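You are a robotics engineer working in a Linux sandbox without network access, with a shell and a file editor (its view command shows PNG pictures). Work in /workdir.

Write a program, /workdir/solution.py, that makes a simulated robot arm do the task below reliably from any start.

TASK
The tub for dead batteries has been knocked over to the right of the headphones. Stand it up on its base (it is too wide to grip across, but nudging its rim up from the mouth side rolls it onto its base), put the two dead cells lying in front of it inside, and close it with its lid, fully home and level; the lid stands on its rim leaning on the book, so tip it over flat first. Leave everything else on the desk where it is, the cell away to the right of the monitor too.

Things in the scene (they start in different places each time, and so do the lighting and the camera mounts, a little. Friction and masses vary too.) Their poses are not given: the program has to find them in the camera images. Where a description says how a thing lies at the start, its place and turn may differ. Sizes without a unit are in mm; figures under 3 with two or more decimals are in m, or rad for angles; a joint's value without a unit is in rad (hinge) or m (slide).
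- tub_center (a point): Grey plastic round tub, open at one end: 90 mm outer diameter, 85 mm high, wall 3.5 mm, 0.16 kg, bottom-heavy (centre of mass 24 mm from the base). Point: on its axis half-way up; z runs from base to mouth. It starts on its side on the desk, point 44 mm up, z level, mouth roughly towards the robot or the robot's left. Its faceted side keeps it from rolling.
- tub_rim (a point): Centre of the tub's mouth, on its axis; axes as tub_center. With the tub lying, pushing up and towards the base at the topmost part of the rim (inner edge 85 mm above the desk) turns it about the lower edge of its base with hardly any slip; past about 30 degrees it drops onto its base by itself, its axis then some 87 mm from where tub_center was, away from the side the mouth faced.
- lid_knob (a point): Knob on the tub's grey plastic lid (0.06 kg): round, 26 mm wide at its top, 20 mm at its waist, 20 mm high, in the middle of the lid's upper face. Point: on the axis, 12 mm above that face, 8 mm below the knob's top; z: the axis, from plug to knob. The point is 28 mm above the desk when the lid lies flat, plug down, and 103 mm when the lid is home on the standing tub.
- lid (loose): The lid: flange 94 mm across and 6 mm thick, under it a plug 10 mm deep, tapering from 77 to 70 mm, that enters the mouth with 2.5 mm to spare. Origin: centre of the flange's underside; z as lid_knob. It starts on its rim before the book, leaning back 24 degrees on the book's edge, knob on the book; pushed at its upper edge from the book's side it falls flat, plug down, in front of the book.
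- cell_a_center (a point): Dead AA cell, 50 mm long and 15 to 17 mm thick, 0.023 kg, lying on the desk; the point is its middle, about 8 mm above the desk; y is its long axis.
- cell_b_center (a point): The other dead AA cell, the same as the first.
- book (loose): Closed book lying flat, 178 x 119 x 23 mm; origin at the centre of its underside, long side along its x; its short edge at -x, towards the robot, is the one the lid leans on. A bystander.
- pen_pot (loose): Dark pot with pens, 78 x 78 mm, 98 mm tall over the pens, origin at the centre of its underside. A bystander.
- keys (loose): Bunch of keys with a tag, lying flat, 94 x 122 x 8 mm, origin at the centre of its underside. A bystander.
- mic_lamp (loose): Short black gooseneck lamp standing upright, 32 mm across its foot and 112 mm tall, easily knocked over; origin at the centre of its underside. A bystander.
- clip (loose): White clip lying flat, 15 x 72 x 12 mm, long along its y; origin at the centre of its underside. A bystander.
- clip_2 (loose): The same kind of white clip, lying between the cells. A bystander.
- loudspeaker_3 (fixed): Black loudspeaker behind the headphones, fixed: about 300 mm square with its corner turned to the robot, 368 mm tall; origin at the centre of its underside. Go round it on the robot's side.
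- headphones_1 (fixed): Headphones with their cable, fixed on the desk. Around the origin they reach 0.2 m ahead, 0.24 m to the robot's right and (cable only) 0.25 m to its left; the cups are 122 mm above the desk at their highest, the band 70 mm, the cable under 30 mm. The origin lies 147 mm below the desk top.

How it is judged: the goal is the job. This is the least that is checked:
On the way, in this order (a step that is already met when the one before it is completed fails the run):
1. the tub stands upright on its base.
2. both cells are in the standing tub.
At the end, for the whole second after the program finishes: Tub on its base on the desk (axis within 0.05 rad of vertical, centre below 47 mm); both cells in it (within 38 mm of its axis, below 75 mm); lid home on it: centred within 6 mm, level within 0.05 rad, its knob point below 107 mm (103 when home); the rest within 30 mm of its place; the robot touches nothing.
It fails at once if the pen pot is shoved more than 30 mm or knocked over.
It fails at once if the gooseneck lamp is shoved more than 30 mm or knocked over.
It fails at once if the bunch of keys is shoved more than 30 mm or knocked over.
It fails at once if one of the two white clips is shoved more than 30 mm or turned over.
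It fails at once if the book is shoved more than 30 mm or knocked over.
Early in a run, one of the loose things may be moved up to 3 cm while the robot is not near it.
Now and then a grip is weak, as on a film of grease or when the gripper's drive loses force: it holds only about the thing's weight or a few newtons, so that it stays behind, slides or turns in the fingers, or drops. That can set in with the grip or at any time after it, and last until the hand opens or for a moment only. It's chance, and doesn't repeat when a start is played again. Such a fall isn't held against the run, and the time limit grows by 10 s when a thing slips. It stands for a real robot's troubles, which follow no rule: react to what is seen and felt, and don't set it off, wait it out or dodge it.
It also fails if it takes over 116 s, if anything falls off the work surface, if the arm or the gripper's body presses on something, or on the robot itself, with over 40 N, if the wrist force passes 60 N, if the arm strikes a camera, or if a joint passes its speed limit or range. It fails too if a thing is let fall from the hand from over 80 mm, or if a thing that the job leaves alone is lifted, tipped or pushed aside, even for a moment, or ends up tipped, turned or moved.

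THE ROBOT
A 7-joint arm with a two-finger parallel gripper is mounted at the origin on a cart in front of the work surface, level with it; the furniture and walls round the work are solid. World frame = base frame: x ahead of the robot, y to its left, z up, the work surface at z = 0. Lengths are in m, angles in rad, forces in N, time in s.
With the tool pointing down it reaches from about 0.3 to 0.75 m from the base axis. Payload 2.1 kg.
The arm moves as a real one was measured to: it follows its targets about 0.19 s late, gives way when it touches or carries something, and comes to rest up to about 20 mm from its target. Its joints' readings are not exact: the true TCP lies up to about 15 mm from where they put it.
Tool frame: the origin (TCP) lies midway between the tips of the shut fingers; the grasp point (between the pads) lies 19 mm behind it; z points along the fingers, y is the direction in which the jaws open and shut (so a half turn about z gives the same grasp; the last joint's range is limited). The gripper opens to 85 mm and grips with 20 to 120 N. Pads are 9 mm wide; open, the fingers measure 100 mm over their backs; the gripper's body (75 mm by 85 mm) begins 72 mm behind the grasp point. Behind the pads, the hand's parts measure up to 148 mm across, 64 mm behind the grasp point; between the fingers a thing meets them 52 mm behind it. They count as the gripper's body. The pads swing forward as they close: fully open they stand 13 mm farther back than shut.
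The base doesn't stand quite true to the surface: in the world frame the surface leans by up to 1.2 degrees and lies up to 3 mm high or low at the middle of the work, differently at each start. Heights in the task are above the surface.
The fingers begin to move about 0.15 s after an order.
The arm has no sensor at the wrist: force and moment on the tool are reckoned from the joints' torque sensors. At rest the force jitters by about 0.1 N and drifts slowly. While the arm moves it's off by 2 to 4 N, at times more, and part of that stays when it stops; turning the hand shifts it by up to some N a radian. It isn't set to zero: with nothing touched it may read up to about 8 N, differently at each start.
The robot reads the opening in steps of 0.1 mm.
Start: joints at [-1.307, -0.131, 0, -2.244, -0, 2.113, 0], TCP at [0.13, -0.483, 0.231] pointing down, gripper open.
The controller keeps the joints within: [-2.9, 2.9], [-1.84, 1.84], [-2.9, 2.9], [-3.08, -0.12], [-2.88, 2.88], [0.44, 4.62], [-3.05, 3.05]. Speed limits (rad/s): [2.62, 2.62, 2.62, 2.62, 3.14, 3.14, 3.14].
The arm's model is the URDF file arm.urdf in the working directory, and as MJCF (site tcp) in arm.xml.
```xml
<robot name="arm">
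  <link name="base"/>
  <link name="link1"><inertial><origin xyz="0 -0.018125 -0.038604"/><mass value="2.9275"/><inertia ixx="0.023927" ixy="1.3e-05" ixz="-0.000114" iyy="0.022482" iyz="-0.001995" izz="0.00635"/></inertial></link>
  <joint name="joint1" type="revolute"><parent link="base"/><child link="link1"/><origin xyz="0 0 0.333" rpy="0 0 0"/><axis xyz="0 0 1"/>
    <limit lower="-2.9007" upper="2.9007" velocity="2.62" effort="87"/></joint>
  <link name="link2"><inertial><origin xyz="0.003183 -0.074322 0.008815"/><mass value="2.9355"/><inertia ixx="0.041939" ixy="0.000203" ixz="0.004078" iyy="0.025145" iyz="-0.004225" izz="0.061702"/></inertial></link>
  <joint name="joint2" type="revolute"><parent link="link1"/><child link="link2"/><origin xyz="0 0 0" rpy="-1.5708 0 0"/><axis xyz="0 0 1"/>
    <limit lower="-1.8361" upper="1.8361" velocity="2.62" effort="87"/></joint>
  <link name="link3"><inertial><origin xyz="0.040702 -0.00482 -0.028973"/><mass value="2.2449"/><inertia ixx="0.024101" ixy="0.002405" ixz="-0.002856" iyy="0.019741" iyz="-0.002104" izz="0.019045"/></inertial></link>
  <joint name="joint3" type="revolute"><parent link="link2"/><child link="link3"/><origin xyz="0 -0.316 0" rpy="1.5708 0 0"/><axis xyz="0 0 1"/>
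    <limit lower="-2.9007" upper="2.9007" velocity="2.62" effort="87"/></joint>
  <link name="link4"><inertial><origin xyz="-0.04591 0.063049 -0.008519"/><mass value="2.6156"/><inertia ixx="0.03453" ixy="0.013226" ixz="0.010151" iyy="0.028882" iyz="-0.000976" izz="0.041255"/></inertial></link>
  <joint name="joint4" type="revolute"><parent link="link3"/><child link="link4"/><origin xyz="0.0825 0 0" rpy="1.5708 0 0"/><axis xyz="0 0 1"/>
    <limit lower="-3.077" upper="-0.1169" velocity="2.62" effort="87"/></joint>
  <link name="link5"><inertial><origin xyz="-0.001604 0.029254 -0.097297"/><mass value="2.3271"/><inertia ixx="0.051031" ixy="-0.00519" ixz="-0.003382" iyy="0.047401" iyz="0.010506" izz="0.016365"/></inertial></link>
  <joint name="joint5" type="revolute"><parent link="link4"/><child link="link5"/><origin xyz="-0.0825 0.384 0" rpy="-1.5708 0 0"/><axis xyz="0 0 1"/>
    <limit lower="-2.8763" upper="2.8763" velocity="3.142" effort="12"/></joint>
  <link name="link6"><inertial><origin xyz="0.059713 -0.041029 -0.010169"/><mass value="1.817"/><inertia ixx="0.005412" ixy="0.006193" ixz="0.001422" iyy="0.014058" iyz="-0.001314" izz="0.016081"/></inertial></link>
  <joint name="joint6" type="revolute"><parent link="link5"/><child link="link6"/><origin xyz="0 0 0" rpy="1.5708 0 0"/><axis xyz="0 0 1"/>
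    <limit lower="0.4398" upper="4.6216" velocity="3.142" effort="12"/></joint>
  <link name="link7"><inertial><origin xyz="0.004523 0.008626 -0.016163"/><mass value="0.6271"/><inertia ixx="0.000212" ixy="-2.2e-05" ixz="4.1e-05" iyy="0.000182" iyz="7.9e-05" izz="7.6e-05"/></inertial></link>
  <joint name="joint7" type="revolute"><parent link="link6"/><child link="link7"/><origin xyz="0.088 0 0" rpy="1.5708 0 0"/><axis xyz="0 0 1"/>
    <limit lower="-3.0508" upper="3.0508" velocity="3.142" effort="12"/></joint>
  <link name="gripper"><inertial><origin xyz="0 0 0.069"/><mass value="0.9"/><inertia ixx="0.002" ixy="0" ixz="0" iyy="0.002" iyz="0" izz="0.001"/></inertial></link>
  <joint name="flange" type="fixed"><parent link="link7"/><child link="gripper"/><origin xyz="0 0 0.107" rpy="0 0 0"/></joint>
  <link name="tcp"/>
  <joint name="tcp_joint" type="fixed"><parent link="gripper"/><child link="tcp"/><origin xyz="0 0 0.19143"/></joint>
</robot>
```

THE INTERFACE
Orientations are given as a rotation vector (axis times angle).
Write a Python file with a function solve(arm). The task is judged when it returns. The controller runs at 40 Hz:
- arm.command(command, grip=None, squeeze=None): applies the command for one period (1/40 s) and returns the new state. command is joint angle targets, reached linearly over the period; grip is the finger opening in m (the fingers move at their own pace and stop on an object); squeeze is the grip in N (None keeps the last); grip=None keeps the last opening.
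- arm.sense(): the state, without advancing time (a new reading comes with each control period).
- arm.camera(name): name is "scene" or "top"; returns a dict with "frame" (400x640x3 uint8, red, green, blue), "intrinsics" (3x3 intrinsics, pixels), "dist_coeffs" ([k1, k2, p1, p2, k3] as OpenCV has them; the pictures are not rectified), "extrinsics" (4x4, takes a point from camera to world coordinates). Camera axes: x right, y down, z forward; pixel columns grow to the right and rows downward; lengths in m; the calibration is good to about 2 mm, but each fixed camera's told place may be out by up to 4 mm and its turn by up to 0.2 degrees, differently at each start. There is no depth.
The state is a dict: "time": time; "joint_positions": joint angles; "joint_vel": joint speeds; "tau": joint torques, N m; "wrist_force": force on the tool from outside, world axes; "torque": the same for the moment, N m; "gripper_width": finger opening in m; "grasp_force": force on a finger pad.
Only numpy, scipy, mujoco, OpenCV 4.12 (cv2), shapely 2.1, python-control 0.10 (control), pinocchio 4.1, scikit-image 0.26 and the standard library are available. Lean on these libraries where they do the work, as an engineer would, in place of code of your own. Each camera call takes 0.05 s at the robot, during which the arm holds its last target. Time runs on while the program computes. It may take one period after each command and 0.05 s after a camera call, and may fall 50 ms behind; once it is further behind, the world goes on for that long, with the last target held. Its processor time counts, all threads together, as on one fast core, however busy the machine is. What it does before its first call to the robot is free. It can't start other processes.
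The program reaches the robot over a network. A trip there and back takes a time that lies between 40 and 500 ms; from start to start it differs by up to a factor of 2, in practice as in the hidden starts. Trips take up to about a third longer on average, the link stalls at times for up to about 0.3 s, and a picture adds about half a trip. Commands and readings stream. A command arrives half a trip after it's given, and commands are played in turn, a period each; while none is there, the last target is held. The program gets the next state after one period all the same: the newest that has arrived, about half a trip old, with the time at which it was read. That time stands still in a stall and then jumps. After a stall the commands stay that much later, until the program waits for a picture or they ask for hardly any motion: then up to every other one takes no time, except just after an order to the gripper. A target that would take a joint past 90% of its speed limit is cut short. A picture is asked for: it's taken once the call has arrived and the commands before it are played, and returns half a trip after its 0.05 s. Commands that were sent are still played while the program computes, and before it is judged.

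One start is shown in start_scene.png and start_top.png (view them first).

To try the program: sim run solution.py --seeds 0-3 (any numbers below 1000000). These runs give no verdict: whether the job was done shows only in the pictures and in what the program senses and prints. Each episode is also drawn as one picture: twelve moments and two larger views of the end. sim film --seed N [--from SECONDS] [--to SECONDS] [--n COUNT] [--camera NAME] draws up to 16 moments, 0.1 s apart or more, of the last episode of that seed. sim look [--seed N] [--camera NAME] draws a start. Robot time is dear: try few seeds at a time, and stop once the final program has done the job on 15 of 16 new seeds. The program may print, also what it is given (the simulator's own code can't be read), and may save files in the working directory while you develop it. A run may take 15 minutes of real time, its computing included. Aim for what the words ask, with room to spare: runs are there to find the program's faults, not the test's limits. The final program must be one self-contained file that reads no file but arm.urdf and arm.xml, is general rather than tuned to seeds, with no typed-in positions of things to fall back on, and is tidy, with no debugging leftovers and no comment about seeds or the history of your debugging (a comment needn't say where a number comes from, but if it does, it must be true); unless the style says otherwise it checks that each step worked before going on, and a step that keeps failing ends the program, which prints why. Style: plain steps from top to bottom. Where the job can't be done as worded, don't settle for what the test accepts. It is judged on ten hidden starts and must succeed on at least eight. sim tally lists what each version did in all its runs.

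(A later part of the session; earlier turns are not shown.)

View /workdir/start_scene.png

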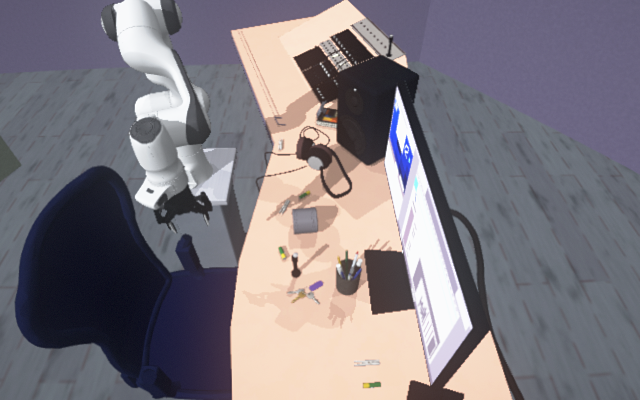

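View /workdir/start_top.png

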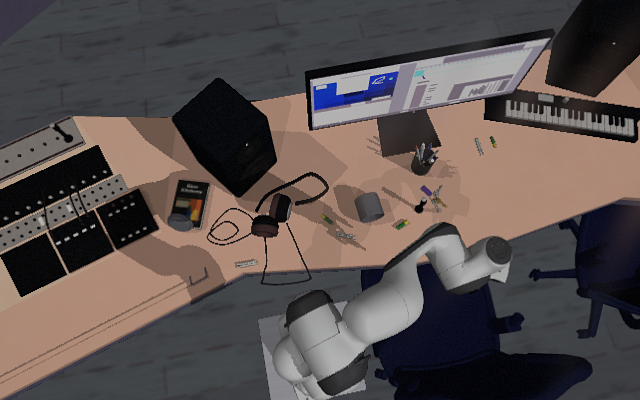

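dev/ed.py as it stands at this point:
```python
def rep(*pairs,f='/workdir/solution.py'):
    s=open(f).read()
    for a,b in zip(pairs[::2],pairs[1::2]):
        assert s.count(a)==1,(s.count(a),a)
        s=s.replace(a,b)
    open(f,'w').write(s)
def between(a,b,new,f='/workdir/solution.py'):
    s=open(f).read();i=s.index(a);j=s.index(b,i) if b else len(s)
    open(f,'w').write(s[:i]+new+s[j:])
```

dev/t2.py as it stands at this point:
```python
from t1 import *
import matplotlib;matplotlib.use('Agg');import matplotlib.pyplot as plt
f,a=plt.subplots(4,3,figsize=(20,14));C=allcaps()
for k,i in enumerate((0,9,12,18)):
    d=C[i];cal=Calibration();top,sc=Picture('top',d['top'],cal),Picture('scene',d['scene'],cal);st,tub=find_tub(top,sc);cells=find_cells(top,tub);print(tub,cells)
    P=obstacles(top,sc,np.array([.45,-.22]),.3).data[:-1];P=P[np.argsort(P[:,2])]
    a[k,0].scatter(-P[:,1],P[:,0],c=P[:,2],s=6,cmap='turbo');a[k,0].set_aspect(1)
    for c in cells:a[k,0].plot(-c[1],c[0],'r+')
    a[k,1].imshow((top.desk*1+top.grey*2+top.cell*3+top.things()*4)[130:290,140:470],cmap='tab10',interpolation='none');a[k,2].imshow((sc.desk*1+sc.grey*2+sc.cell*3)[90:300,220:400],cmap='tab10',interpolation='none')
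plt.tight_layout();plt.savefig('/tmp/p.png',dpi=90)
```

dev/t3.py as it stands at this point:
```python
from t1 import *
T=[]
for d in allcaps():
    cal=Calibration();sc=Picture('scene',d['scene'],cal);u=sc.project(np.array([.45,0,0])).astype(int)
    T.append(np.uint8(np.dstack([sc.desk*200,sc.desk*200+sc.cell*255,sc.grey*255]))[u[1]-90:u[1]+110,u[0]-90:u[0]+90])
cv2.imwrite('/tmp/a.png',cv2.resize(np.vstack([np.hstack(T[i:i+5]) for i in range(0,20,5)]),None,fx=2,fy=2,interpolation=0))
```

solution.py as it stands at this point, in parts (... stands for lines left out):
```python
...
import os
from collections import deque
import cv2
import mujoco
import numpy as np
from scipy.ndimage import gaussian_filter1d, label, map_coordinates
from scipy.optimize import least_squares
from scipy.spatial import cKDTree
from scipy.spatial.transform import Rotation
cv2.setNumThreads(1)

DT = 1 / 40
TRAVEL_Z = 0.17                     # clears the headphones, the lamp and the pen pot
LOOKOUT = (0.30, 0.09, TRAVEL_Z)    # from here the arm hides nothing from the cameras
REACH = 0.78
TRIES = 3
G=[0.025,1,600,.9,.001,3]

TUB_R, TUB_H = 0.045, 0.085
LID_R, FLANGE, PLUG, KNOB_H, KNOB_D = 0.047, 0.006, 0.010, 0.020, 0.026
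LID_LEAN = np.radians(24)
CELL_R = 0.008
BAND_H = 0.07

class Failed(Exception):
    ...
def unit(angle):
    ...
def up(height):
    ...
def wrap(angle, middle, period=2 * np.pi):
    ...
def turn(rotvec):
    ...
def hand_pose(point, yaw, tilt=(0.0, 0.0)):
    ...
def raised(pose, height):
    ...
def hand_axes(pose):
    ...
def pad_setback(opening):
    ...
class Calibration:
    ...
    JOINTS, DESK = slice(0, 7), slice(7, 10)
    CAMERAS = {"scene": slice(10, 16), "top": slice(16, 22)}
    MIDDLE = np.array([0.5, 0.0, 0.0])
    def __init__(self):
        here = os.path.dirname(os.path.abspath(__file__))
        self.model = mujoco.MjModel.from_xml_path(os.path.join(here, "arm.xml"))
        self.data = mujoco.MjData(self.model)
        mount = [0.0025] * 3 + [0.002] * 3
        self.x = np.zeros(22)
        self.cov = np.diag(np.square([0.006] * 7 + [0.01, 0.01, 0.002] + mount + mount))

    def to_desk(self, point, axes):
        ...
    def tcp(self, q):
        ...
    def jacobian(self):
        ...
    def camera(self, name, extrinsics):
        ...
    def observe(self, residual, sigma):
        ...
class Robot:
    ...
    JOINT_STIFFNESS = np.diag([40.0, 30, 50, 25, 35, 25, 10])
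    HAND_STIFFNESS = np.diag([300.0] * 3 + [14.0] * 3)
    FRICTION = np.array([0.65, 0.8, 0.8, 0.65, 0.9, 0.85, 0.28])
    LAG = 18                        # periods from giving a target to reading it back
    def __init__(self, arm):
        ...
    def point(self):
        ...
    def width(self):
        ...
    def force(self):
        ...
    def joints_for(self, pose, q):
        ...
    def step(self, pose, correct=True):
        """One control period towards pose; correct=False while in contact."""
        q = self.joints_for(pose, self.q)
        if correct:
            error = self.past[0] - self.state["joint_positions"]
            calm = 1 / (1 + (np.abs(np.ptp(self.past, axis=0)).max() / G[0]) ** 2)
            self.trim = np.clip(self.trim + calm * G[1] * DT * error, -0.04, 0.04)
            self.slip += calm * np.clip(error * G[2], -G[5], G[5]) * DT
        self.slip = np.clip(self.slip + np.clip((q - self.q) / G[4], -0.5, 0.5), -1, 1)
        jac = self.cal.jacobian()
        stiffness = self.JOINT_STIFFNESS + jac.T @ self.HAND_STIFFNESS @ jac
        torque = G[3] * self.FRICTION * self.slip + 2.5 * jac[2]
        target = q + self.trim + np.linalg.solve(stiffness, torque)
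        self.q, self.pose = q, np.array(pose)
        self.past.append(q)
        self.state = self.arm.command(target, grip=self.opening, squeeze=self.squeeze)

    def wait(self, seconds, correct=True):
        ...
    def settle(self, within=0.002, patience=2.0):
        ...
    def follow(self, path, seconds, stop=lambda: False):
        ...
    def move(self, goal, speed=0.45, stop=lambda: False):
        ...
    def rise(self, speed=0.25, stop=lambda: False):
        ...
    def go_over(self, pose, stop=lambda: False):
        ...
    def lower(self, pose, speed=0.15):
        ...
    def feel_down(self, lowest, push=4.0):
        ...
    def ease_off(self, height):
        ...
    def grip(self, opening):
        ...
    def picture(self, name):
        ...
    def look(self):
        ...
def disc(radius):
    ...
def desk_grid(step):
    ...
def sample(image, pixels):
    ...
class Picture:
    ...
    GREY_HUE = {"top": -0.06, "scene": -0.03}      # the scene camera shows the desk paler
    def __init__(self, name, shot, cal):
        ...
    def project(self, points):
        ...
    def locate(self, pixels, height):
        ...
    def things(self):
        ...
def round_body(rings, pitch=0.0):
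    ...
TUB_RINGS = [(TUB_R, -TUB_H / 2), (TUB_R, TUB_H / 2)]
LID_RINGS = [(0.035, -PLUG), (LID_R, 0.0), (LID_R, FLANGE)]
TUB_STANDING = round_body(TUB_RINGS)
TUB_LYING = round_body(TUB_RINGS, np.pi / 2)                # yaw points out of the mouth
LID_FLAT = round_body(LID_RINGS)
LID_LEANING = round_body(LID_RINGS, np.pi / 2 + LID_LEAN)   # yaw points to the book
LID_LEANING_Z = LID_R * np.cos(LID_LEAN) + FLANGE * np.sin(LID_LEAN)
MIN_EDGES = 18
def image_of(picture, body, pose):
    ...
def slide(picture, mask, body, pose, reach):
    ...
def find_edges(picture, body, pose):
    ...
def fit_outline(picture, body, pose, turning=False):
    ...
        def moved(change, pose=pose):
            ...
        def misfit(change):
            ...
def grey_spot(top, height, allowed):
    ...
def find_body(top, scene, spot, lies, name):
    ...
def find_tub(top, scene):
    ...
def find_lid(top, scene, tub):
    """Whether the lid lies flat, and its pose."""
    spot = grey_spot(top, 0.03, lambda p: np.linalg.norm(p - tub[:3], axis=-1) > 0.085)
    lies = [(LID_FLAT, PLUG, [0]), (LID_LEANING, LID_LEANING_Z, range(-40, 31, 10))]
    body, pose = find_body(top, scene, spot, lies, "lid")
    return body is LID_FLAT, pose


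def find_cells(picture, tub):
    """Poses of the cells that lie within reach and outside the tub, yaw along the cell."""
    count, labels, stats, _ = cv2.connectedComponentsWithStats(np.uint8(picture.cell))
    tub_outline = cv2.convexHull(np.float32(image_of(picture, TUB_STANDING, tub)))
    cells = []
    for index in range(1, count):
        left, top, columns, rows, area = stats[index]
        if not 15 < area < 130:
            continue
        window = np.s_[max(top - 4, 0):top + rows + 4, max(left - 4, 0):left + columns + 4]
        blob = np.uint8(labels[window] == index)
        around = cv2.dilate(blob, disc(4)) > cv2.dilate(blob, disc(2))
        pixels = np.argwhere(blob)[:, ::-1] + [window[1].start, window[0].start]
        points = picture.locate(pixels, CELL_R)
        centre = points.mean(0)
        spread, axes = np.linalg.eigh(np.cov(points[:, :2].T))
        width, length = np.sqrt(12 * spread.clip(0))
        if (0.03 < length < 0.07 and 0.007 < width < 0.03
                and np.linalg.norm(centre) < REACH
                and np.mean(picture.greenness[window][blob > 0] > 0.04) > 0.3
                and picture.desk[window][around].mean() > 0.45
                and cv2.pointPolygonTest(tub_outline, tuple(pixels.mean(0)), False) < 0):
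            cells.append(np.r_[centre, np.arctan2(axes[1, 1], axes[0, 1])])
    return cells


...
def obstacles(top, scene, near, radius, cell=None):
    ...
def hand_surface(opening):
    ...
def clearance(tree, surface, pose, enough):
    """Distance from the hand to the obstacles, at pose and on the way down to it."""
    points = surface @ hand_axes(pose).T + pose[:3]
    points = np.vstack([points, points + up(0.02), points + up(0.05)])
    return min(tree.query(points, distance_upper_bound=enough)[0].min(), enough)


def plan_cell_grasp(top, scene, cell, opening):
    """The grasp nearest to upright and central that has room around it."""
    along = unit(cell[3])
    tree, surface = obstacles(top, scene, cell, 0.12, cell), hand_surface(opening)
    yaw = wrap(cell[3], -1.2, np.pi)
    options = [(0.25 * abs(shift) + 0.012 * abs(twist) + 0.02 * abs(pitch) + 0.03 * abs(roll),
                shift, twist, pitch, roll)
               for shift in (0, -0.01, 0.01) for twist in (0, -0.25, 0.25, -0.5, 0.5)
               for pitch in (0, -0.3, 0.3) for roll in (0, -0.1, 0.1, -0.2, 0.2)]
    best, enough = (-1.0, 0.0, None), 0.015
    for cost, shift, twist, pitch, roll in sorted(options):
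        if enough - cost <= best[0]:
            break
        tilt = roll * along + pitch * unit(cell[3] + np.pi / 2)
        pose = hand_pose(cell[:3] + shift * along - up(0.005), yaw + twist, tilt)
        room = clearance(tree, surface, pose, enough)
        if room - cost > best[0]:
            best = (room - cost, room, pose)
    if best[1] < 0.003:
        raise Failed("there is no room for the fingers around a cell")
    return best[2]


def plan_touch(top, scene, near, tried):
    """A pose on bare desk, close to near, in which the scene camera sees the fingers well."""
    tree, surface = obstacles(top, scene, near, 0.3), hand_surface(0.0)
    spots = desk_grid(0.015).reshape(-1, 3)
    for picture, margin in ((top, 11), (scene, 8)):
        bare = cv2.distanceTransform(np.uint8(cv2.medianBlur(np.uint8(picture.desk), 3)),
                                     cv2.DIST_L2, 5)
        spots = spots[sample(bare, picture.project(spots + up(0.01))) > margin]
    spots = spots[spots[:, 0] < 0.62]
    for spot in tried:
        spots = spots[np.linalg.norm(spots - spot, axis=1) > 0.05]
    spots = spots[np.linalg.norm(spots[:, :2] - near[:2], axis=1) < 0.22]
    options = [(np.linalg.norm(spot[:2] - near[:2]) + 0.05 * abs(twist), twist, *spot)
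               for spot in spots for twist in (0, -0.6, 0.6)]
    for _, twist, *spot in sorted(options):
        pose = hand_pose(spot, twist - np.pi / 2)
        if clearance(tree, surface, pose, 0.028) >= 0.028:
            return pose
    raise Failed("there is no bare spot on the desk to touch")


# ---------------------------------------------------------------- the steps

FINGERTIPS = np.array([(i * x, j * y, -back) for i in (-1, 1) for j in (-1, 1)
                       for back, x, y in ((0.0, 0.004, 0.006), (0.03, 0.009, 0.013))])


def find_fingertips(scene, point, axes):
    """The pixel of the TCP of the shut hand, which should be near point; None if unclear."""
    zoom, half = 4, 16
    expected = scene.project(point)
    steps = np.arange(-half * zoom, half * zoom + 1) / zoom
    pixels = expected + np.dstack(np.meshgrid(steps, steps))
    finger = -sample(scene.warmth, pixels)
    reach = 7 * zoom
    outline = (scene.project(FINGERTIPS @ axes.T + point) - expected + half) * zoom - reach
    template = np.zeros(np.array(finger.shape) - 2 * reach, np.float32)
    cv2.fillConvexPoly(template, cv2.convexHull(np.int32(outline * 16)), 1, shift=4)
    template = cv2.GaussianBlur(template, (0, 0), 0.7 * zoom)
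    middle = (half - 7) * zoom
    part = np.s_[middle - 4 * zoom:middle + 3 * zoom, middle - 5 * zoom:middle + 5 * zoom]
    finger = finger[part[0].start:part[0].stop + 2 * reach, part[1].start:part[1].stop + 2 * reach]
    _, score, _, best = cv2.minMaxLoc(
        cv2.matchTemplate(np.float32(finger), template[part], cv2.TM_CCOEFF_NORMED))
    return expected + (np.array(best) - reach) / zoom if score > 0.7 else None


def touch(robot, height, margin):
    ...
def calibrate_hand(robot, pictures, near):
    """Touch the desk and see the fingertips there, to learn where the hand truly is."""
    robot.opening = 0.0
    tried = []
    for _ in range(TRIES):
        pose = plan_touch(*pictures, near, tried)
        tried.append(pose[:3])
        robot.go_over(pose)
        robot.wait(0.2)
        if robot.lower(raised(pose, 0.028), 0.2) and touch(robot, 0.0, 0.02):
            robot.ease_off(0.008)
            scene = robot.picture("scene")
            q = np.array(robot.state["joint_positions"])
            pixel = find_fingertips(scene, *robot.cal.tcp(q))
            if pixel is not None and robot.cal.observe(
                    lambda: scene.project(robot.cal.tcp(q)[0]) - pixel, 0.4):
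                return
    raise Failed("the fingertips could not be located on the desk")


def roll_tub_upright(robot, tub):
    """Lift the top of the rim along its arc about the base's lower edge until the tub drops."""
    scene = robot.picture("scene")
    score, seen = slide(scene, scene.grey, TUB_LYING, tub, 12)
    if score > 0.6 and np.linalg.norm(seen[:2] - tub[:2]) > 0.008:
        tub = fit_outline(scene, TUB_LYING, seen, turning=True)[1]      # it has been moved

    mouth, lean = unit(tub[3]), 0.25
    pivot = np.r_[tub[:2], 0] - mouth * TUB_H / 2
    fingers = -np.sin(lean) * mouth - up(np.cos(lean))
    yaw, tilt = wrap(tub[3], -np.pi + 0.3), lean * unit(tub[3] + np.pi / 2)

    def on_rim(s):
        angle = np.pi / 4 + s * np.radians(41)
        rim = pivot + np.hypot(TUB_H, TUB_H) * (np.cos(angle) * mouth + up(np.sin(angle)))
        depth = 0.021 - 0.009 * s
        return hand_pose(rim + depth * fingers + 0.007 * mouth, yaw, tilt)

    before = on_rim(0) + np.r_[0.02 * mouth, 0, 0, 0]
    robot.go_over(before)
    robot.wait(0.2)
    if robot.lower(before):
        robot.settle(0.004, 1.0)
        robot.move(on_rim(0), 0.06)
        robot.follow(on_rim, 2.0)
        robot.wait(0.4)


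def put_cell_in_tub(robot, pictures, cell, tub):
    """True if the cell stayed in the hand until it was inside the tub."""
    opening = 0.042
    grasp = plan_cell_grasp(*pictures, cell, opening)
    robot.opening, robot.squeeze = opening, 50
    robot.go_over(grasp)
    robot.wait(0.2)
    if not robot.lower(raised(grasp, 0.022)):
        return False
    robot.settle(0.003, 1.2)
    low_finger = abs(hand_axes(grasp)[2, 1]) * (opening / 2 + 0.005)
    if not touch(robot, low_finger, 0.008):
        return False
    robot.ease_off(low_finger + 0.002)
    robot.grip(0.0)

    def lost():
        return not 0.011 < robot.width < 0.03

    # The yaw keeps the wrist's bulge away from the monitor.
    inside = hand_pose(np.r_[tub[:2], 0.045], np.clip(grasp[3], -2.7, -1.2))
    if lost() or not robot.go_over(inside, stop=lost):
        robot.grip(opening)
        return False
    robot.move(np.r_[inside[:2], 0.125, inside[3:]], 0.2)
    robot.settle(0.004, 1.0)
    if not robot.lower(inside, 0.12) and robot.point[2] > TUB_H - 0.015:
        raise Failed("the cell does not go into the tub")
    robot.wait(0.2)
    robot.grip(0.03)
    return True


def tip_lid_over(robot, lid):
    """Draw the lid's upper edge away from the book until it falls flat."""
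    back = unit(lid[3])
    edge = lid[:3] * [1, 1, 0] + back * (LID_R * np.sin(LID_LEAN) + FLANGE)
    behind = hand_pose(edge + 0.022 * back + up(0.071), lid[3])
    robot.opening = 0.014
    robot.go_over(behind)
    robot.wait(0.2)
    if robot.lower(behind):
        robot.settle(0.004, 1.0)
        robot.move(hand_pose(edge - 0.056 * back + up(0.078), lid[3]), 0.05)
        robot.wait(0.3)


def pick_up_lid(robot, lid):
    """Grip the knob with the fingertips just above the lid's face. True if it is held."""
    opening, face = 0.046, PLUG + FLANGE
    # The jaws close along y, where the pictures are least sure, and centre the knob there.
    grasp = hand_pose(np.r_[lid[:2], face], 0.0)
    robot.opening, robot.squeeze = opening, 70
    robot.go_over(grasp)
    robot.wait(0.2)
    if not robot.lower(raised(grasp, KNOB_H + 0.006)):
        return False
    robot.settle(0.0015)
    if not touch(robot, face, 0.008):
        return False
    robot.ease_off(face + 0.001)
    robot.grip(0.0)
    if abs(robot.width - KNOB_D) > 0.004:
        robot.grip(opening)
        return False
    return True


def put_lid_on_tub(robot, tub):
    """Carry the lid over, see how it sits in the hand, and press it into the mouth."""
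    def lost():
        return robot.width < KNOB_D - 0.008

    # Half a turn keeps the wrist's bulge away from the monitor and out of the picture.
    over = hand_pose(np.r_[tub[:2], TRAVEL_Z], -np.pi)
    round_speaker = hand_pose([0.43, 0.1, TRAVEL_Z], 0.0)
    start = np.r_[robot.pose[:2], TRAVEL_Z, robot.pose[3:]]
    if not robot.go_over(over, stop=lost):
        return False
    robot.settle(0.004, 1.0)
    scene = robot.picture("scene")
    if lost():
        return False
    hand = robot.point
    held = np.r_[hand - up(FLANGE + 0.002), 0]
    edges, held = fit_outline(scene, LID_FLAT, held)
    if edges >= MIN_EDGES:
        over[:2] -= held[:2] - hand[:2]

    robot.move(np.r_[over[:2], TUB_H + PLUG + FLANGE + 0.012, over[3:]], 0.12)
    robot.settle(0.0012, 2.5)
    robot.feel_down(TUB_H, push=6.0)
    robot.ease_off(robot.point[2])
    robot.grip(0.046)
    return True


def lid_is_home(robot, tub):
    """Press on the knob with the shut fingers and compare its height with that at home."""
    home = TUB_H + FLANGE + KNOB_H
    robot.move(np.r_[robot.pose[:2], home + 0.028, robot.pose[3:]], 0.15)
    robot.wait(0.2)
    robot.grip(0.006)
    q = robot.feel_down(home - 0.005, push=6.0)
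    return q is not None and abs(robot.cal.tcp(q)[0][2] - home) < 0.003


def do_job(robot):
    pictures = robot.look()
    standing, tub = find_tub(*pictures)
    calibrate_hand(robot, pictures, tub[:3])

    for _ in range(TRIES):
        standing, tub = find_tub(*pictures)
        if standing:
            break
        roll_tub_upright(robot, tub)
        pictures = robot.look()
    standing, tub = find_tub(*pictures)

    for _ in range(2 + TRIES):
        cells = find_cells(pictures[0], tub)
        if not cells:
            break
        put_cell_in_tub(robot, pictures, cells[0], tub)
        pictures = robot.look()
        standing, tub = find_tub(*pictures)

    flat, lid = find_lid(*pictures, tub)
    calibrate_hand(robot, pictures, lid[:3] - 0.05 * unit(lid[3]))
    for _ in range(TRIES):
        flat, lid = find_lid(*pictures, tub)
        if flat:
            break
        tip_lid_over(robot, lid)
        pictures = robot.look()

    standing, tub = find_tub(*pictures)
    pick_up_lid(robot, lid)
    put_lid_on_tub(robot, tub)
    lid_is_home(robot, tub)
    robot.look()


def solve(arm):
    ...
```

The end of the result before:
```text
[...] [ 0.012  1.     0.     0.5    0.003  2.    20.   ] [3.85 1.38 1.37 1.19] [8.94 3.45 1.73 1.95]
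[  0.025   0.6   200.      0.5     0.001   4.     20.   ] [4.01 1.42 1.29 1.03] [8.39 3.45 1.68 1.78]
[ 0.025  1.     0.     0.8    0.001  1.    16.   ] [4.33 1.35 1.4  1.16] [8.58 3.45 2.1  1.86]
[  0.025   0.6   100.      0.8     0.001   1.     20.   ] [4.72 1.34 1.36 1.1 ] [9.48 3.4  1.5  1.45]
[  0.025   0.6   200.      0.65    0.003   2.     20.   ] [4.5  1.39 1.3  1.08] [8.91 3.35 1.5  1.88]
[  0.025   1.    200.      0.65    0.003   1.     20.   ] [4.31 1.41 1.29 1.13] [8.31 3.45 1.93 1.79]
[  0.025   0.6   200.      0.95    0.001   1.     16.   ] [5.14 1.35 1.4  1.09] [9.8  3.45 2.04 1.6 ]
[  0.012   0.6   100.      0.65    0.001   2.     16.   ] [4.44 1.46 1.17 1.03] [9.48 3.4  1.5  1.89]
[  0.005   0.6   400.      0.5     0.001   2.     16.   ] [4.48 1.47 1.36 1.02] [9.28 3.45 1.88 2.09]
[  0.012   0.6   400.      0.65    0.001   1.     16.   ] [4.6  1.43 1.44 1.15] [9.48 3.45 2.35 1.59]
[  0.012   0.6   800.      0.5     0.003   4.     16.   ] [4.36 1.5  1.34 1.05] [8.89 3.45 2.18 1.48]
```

```bash
cd /workdir/dev; python - <<'E'
from ed import *
rep('G[0]) ** 2)','0.025) ** 2)','calm * G[1] * DT','calm * 0.9 * DT','np.clip(error * G[2], -G[5], G[5]) * DT','np.clip(200 * error, -1, 1) * DT','G[3] * self.FRICTION','0.65 * self.FRICTION','/ G[4], -0.5','/ 0.002, -0.5','G=[0.025,1,600,.9,.001,3]\n','',
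'''        here = os.path.dirname(os.path.abspath(__file__))
''','','os.path.join(here, "arm.xml")','"arm.xml"','import os\n','',
'''    round_speaker = hand_pose([0.43, 0.1, TRAVEL_Z], 0.0)
    start = np.r_[robot.pose[:2], TRAVEL_Z, robot.pose[3:]]
''','')
E
ln -sf ../arm.xml .
cat > wrap.py <<'E'

# ---- logging wrapper (development only)
import pickle as _pk, traceback as _tb
np.set_printoptions(precision=4,suppress=True,linewidth=200)
_L={'steps':[],'pics':[],'ev':[]};_R=[None]
def _say(*a):
    m=f"{_R[0].state['time']:6.1f} "+' '.join(str(x) for x in a);_L['ev'].append(m);print(m)
def _wrapf(name,fmt=lambda r,a:r):
    f=globals()[name]
    def g(*a,**k):
        r=f(*a,**k);_say(name,fmt(r,a));return r
    globals()[name]=g
for _n in('find_tub','find_lid','find_cells','plan_cell_grasp','plan_touch','put_cell_in_tub','pick_up_lid','put_lid_on_tub','lid_is_home','roll_tub_upright','tip_lid_over'):_wrapf(_n)
_wrapf('find_fingertips',lambda r,a:None if r is None else r-a[0].project(a[1]))
_fo=fit_outline
def fit_outline(p,b,pose,turning=False):
    r=_fo(p,b,pose,turning)
    if b is LID_FLAT and pose[2]>.08:_say('held lid',r[0],(r[1][:3]-_R[0].point)*1e3)
    return r
_ob=Calibration.observe
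def _obs(s,res,sig):
    r0=np.atleast_1d(res());ok=_ob(s,res,sig);_say('  obs',np.round(r0*(1e3 if sig<.1 else 1),1),'->',np.round(np.atleast_1d(res())*(1e3 if sig<.1 else 1),1),'' if ok else 'REJECTED');return ok
Calibration.observe=_obs
_i=Robot.__init__;_s=Robot.step;_p=Robot.picture;_se=Robot.settle;_fd=Robot.feel_down;_g=Robot.grip
def _init(s,arm):_R[0]=s;_i(s,arm)
def _step(s,pose,correct=True):
    _s(s,pose,correct);_L['steps'].append((s.pose,s.state,s.cal.x,s.opening))
def _pic(s,name):
    shot=s.arm.camera(name);s.state=s.arm.sense();_L['pics'].append((name,shot,s.state,s.cal.x));return Picture(name,shot,s.cal)
def _settle(s,*a,**k):
    t=s.state['time'];_se(s,*a,**k);_say('  settle %.1fs'%(s.state['time']-t),np.round((s.point-s.pose[:3])*1e3,1))
def _feel(s,*a,**k):
    q=_fd(s,*a,**k);_say('  feel',None if q is None else np.round(s.cal.tcp(q)[0]*1e3,1),np.round((s.point-s.pose[:3])*1e3,1));return q
def _grip(s,o):_g(s,o);_say('  grip',o,s.width,round(s.state['grasp_force'],1),'z',round(s.point[2]*1e3,1))
Robot.__init__=_init;Robot.step=_step;Robot.picture=_pic;Robot.settle=_settle;Robot.feel_down=_feel;Robot.grip=_grip
_solve=solve
def solve(arm):
    try:_solve(arm)
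    except Exception:_tb.print_exc(file=__import__('sys').stdout)
    tag='%.4f'%_L['pics'][0][1]['extrinsics'][0][3];print('tag',tag,'cal',_R[0].cal.x[:10])
    _pk.dump(_L,open(f'/workdir/data/run_{tag}.pkl','wb'));open(f'/workdir/data/run_{tag}.txt','w').write('\n'.join(_L['ev']))
E
cat > go.sh <<'E'
cd /workdir; cat solution.py dev/wrap.py > dev/logged.py; sim run dev/logged.py "$@"
E
sh go.sh --seeds 0 --film
```

```text
seed 0: ran (62.58 s, 0.77 s of it while the program computed)
  peaks (forces smoothed over 0.04 s; joint_speed as a share of its limit): {'wrist_N': 14.62, 'joint_speed': 0.74}
  printed:
       2.6   obs [ 3.5 -7.1] -> [ 0.1 -0.2] 
       2.6 find_tub (False, array([ 0.489 , -0.2851,  0.044 ,  2.6914]))
       2.6 plan_touch [ 0.475  -0.395   0.     -2.1708  0.      0.    ]
       7.0   feel [ 472.  -393.    -3.5] [-3.   2.  17.3]
       7.0   obs [-3.5] -> [-0.1] 
       8.0 find_fingertips [ 0.25 -2.75]
       8.0   obs [-0.2  2.8] -> [0.1 0.3] 
       8.0   obs [0.1 0. ] -> [0. 0.] 
       8.0 find_tub (False, array([ 0.4901, -0.2878,  0.044 ,  2.6914]))
      12.9   settle 1.0s [-3.5  1.3 -3.2]
      15.9 roll_tub_upright None
      18.4   obs [ 0.2 -0.3] -> [ 0.1 -0.2] 
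      18.4 find_tub (False, array([ 0.4996, -0.2746,  0.044 ,  2.689 ]))
      22.0   settle 0.9s [-2.8 -1.2 -2.4]
      25.0 roll_tub_upright None
      27.8   obs [ 1.6 -1.2] -> [ 1.  -0.4] 
      27.8 find_tub (True, array([ 0.5994, -0.3321,  0.0425,  0.    ]))
      27.8   obs [ 1.  -0.4] -> [ 0.8 -0.2] 
      27.8 find_tub (True, array([ 0.5992, -0.3319,  0.0425,  0.    ]))
      27.8 find_cells [array([ 0.4593, -0.1552,  0.008 ,  0.7875]), array([ 0.2964, -0.3374,  0.008 ,  1.9963])]
      27.8 plan_cell_grasp [ 0.4593 -0.1552  0.003  -2.3541  0.      0.    ]
      31.5   settle 1.4s [ 2.2 -5.5 -4.6]
      32.9   feel [ 461.2 -157.     0.8] [ 1.9 -1.8 17.8]
      32.9   obs [2.9] -> [0.9] 
      34.2   grip 0.0 0.0132 50.1 z 2.4
      37.0   settle 0.5s [ 0.8 -1.1 -3.5]
      38.8   grip 0.03 0.030000000000000002 0.0 z 43.6
      38.8 put_cell_in_tub True
      41.8   obs [ 0.7 -0.7] -> [ 0.6 -0.5] 
      41.8 find_tub (True, array([ 0.5988, -0.3309,  0.0425,  0.    ]))
      41.8 find_cells [array([ 0.296 , -0.3368,  0.008 ,  1.9969])]
      41.8 plan_cell_grasp [ 0.296  -0.3368  0.003  -1.1447 -0.      0.    ]
      45.7   settle 0.8s [-2.7 -0.3 -1.1]
      47.1   feel [ 295.3 -338.2   -0.2] [-0.6 -1.4 16.1]
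      47.1   obs [1.9] -> [0.5] 
      48.4   grip 0.0 0.01308 49.8 z 2.2
      51.9   settle 1.0s [ 4.   4.1 -1. ]
      53.7   grip 0.03 0.030000000000000002 0.0 z 43.4
      53.7 put_cell_in_tub True
      56.7   obs [ 0.9 -0.6] -> [ 0.8 -0.4] 
      56.7 find_tub (True, array([ 0.5989, -0.3308,  0.0425,  0.    ]))
      56.7 find_cells []
      56.7 find_lid (True, array([0.4512, 0.1401, 0.01  , 0.    ]))
      56.7 plan_touch [ 0.385   0.265   0.     -0.9708  0.      0.    ]
      60.1   feel [383.8 262.4   3.2] [-1.2 -2.6 14.2]
      60.1   obs [3.2] -> [0.4] 
      61.0 find_fingertips [ 1.  -3.5]
      61.0   obs [-1.   3.5] -> [-1.   3.5] REJECTED
    Stopped: there is no bare spot on the desk to touch.
    tag -0.0114 cal [ 0.0062 -0.0006  0.0069 -0.0045  0.001  -0.0037  0.     -0.0091  0.0028 -0.0017]
seed 0 drawn, picture: /workdir/pics/film_22_0.png
1 run
```

View /workdir/pics/film_22_0.png

```bash
cd /workdir; sim film --seed 0 --from 12.5 --to 16.5 --n 12 --camera scene; cd dev; cat > show.py <<'E'
import sys,pickle,cv2,numpy as np
sys.path.insert(0,'/workdir')
from solution import *
np.set_printoptions(precision=4,suppress=True,linewidth=200)
def load(tag):return pickle.load(open(f'/workdir/data/run_{tag}.pkl','rb'))
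def pic(L,i):
    n,shot,s,x=L['pics'][i];c=Calibration();c.x=x;return Picture(n,shot,c)
def plot(L,a,b):
    import matplotlib;matplotlib.use('Agg');import matplotlib.pyplot as plt
    c=Calibration();R=[]
    for p,s,x,o in L['steps']:
        if a<s['time']<b:c.x=x;R.append(np.r_[s['time'],p[:3],c.tcp(s['joint_positions'])[0],s['wrist_force'],s['gripper_width'],s['grasp_force']])
    R=np.array(R);f,ax=plt.subplots(5,1,figsize=(18,13))
    for j in range(3):ax[j].plot(R[:,0],R[:,1+j],R[:,0],R[:,4+j])
    ax[3].plot(R[:,0],R[:,7:10]);ax[4].plot(R[:,0],R[:,10]*1e3,R[:,0],R[:,11]);[x.grid() for x in ax];plt.tight_layout();plt.savefig('/tmp/p.png',dpi=90)
if __name__=='__main__':
    L=load(sys.argv[1]);print([(i,p[0],round(p[2]['time'],1)) for i,p in enumerate(L['pics'])])
    if sys.argv[2]=='plot':plot(L,float(sys.argv[3]),float(sys.argv[4]))
    else:
        T=[]
        for i in map(int,sys.argv[2:]):
            n,shot=L['pics'][i][:2];f=shot['frame'][...,::-1];f=f[130:310,150:460] if n=='top' else f[90:270,170:480]
            T.append(cv2.resize(f,None,fx=3,fy=3,interpolation=cv2.INTER_CUBIC))
        if len(T)%2:T.append(T[0]*0)
        cv2.imwrite('/tmp/a.png',np.vstack([np.hstack(T[i:i+2]) for i in range(0,len(T),2)]))
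E
python show.py -0.0114 plot 3 26;python show.py -0.0114 2 3 11 12 13 9
```

View /tmp/a.png

View /tmp/p.png

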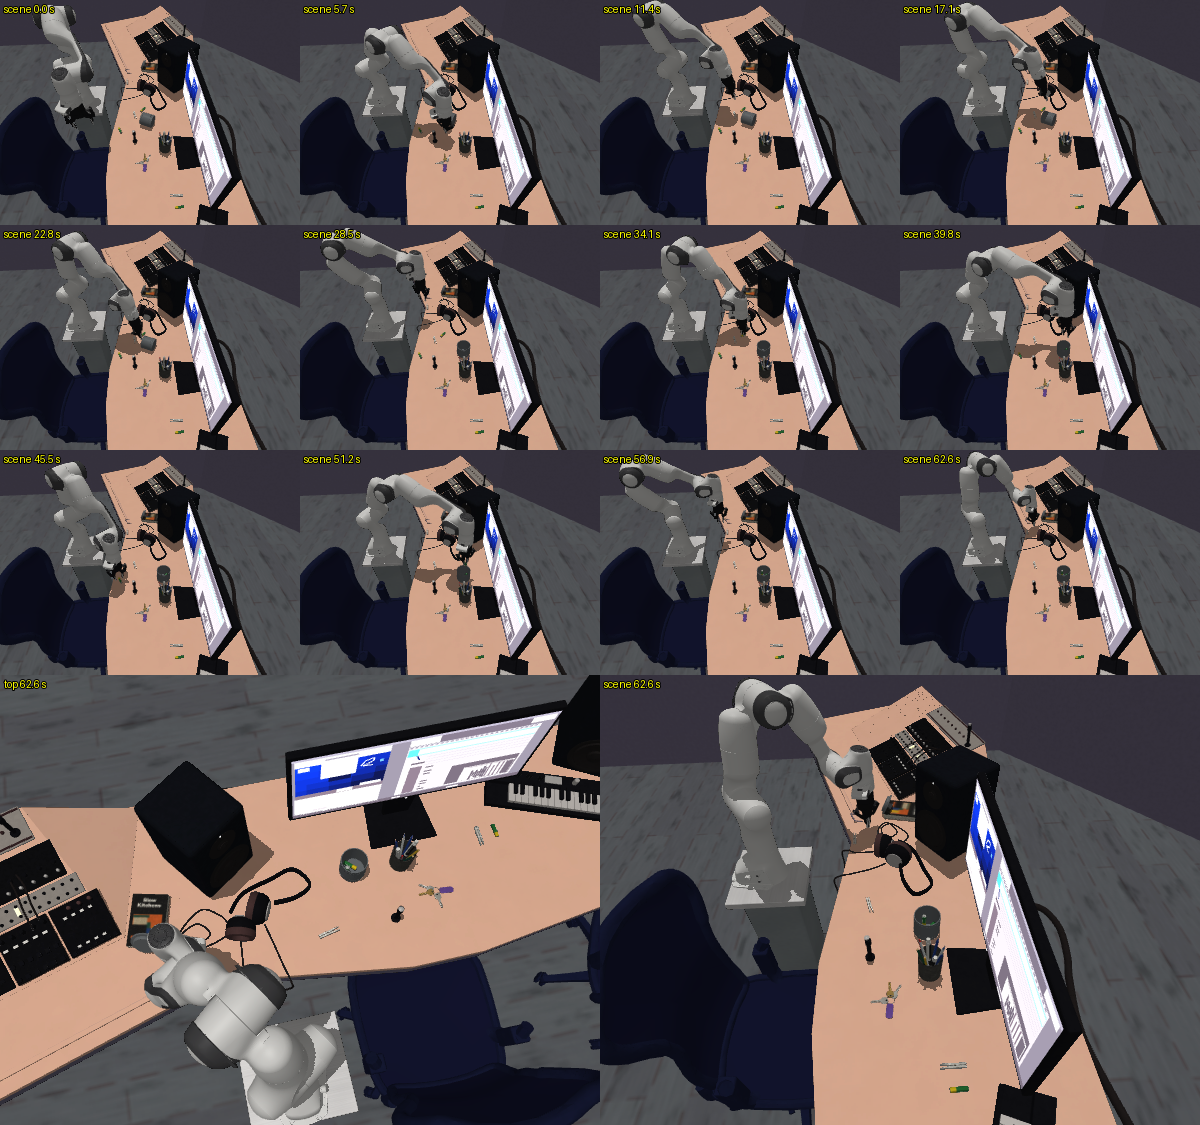

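```text
picture: /workdir/pics/part_0_0.png
[(0, 'top', 2.3), (1, 'scene', 2.6), (2, 'scene', 8.0), (3, 'scene', 8.3), (4, 'top', 18.1), (5, 'scene', 18.4), (6, 'scene', 18.8), (7, 'top', 27.4), (8, 'scene', 27.8), (9, 'top', 41.5), (10, 'scene', 41.8), (11, 'top', 56.4), (12, 'scene', 56.7), (13, 'scene', 61.0)]
[(0, 'top', 2.3), (1, 'scene', 2.6), (2, 'scene', 8.0), (3, 'scene', 8.3), (4, 'top', 18.1), (5, 'scene', 18.4), (6, 'scene', 18.8), (7, 'top', 27.4), (8, 'scene', 27.8), (9, 'top', 41.5), (10, 'scene', 41.8), (11, 'top', 56.4), (12, 'scene', 56.7), (13, 'scene', 61.0)]
```

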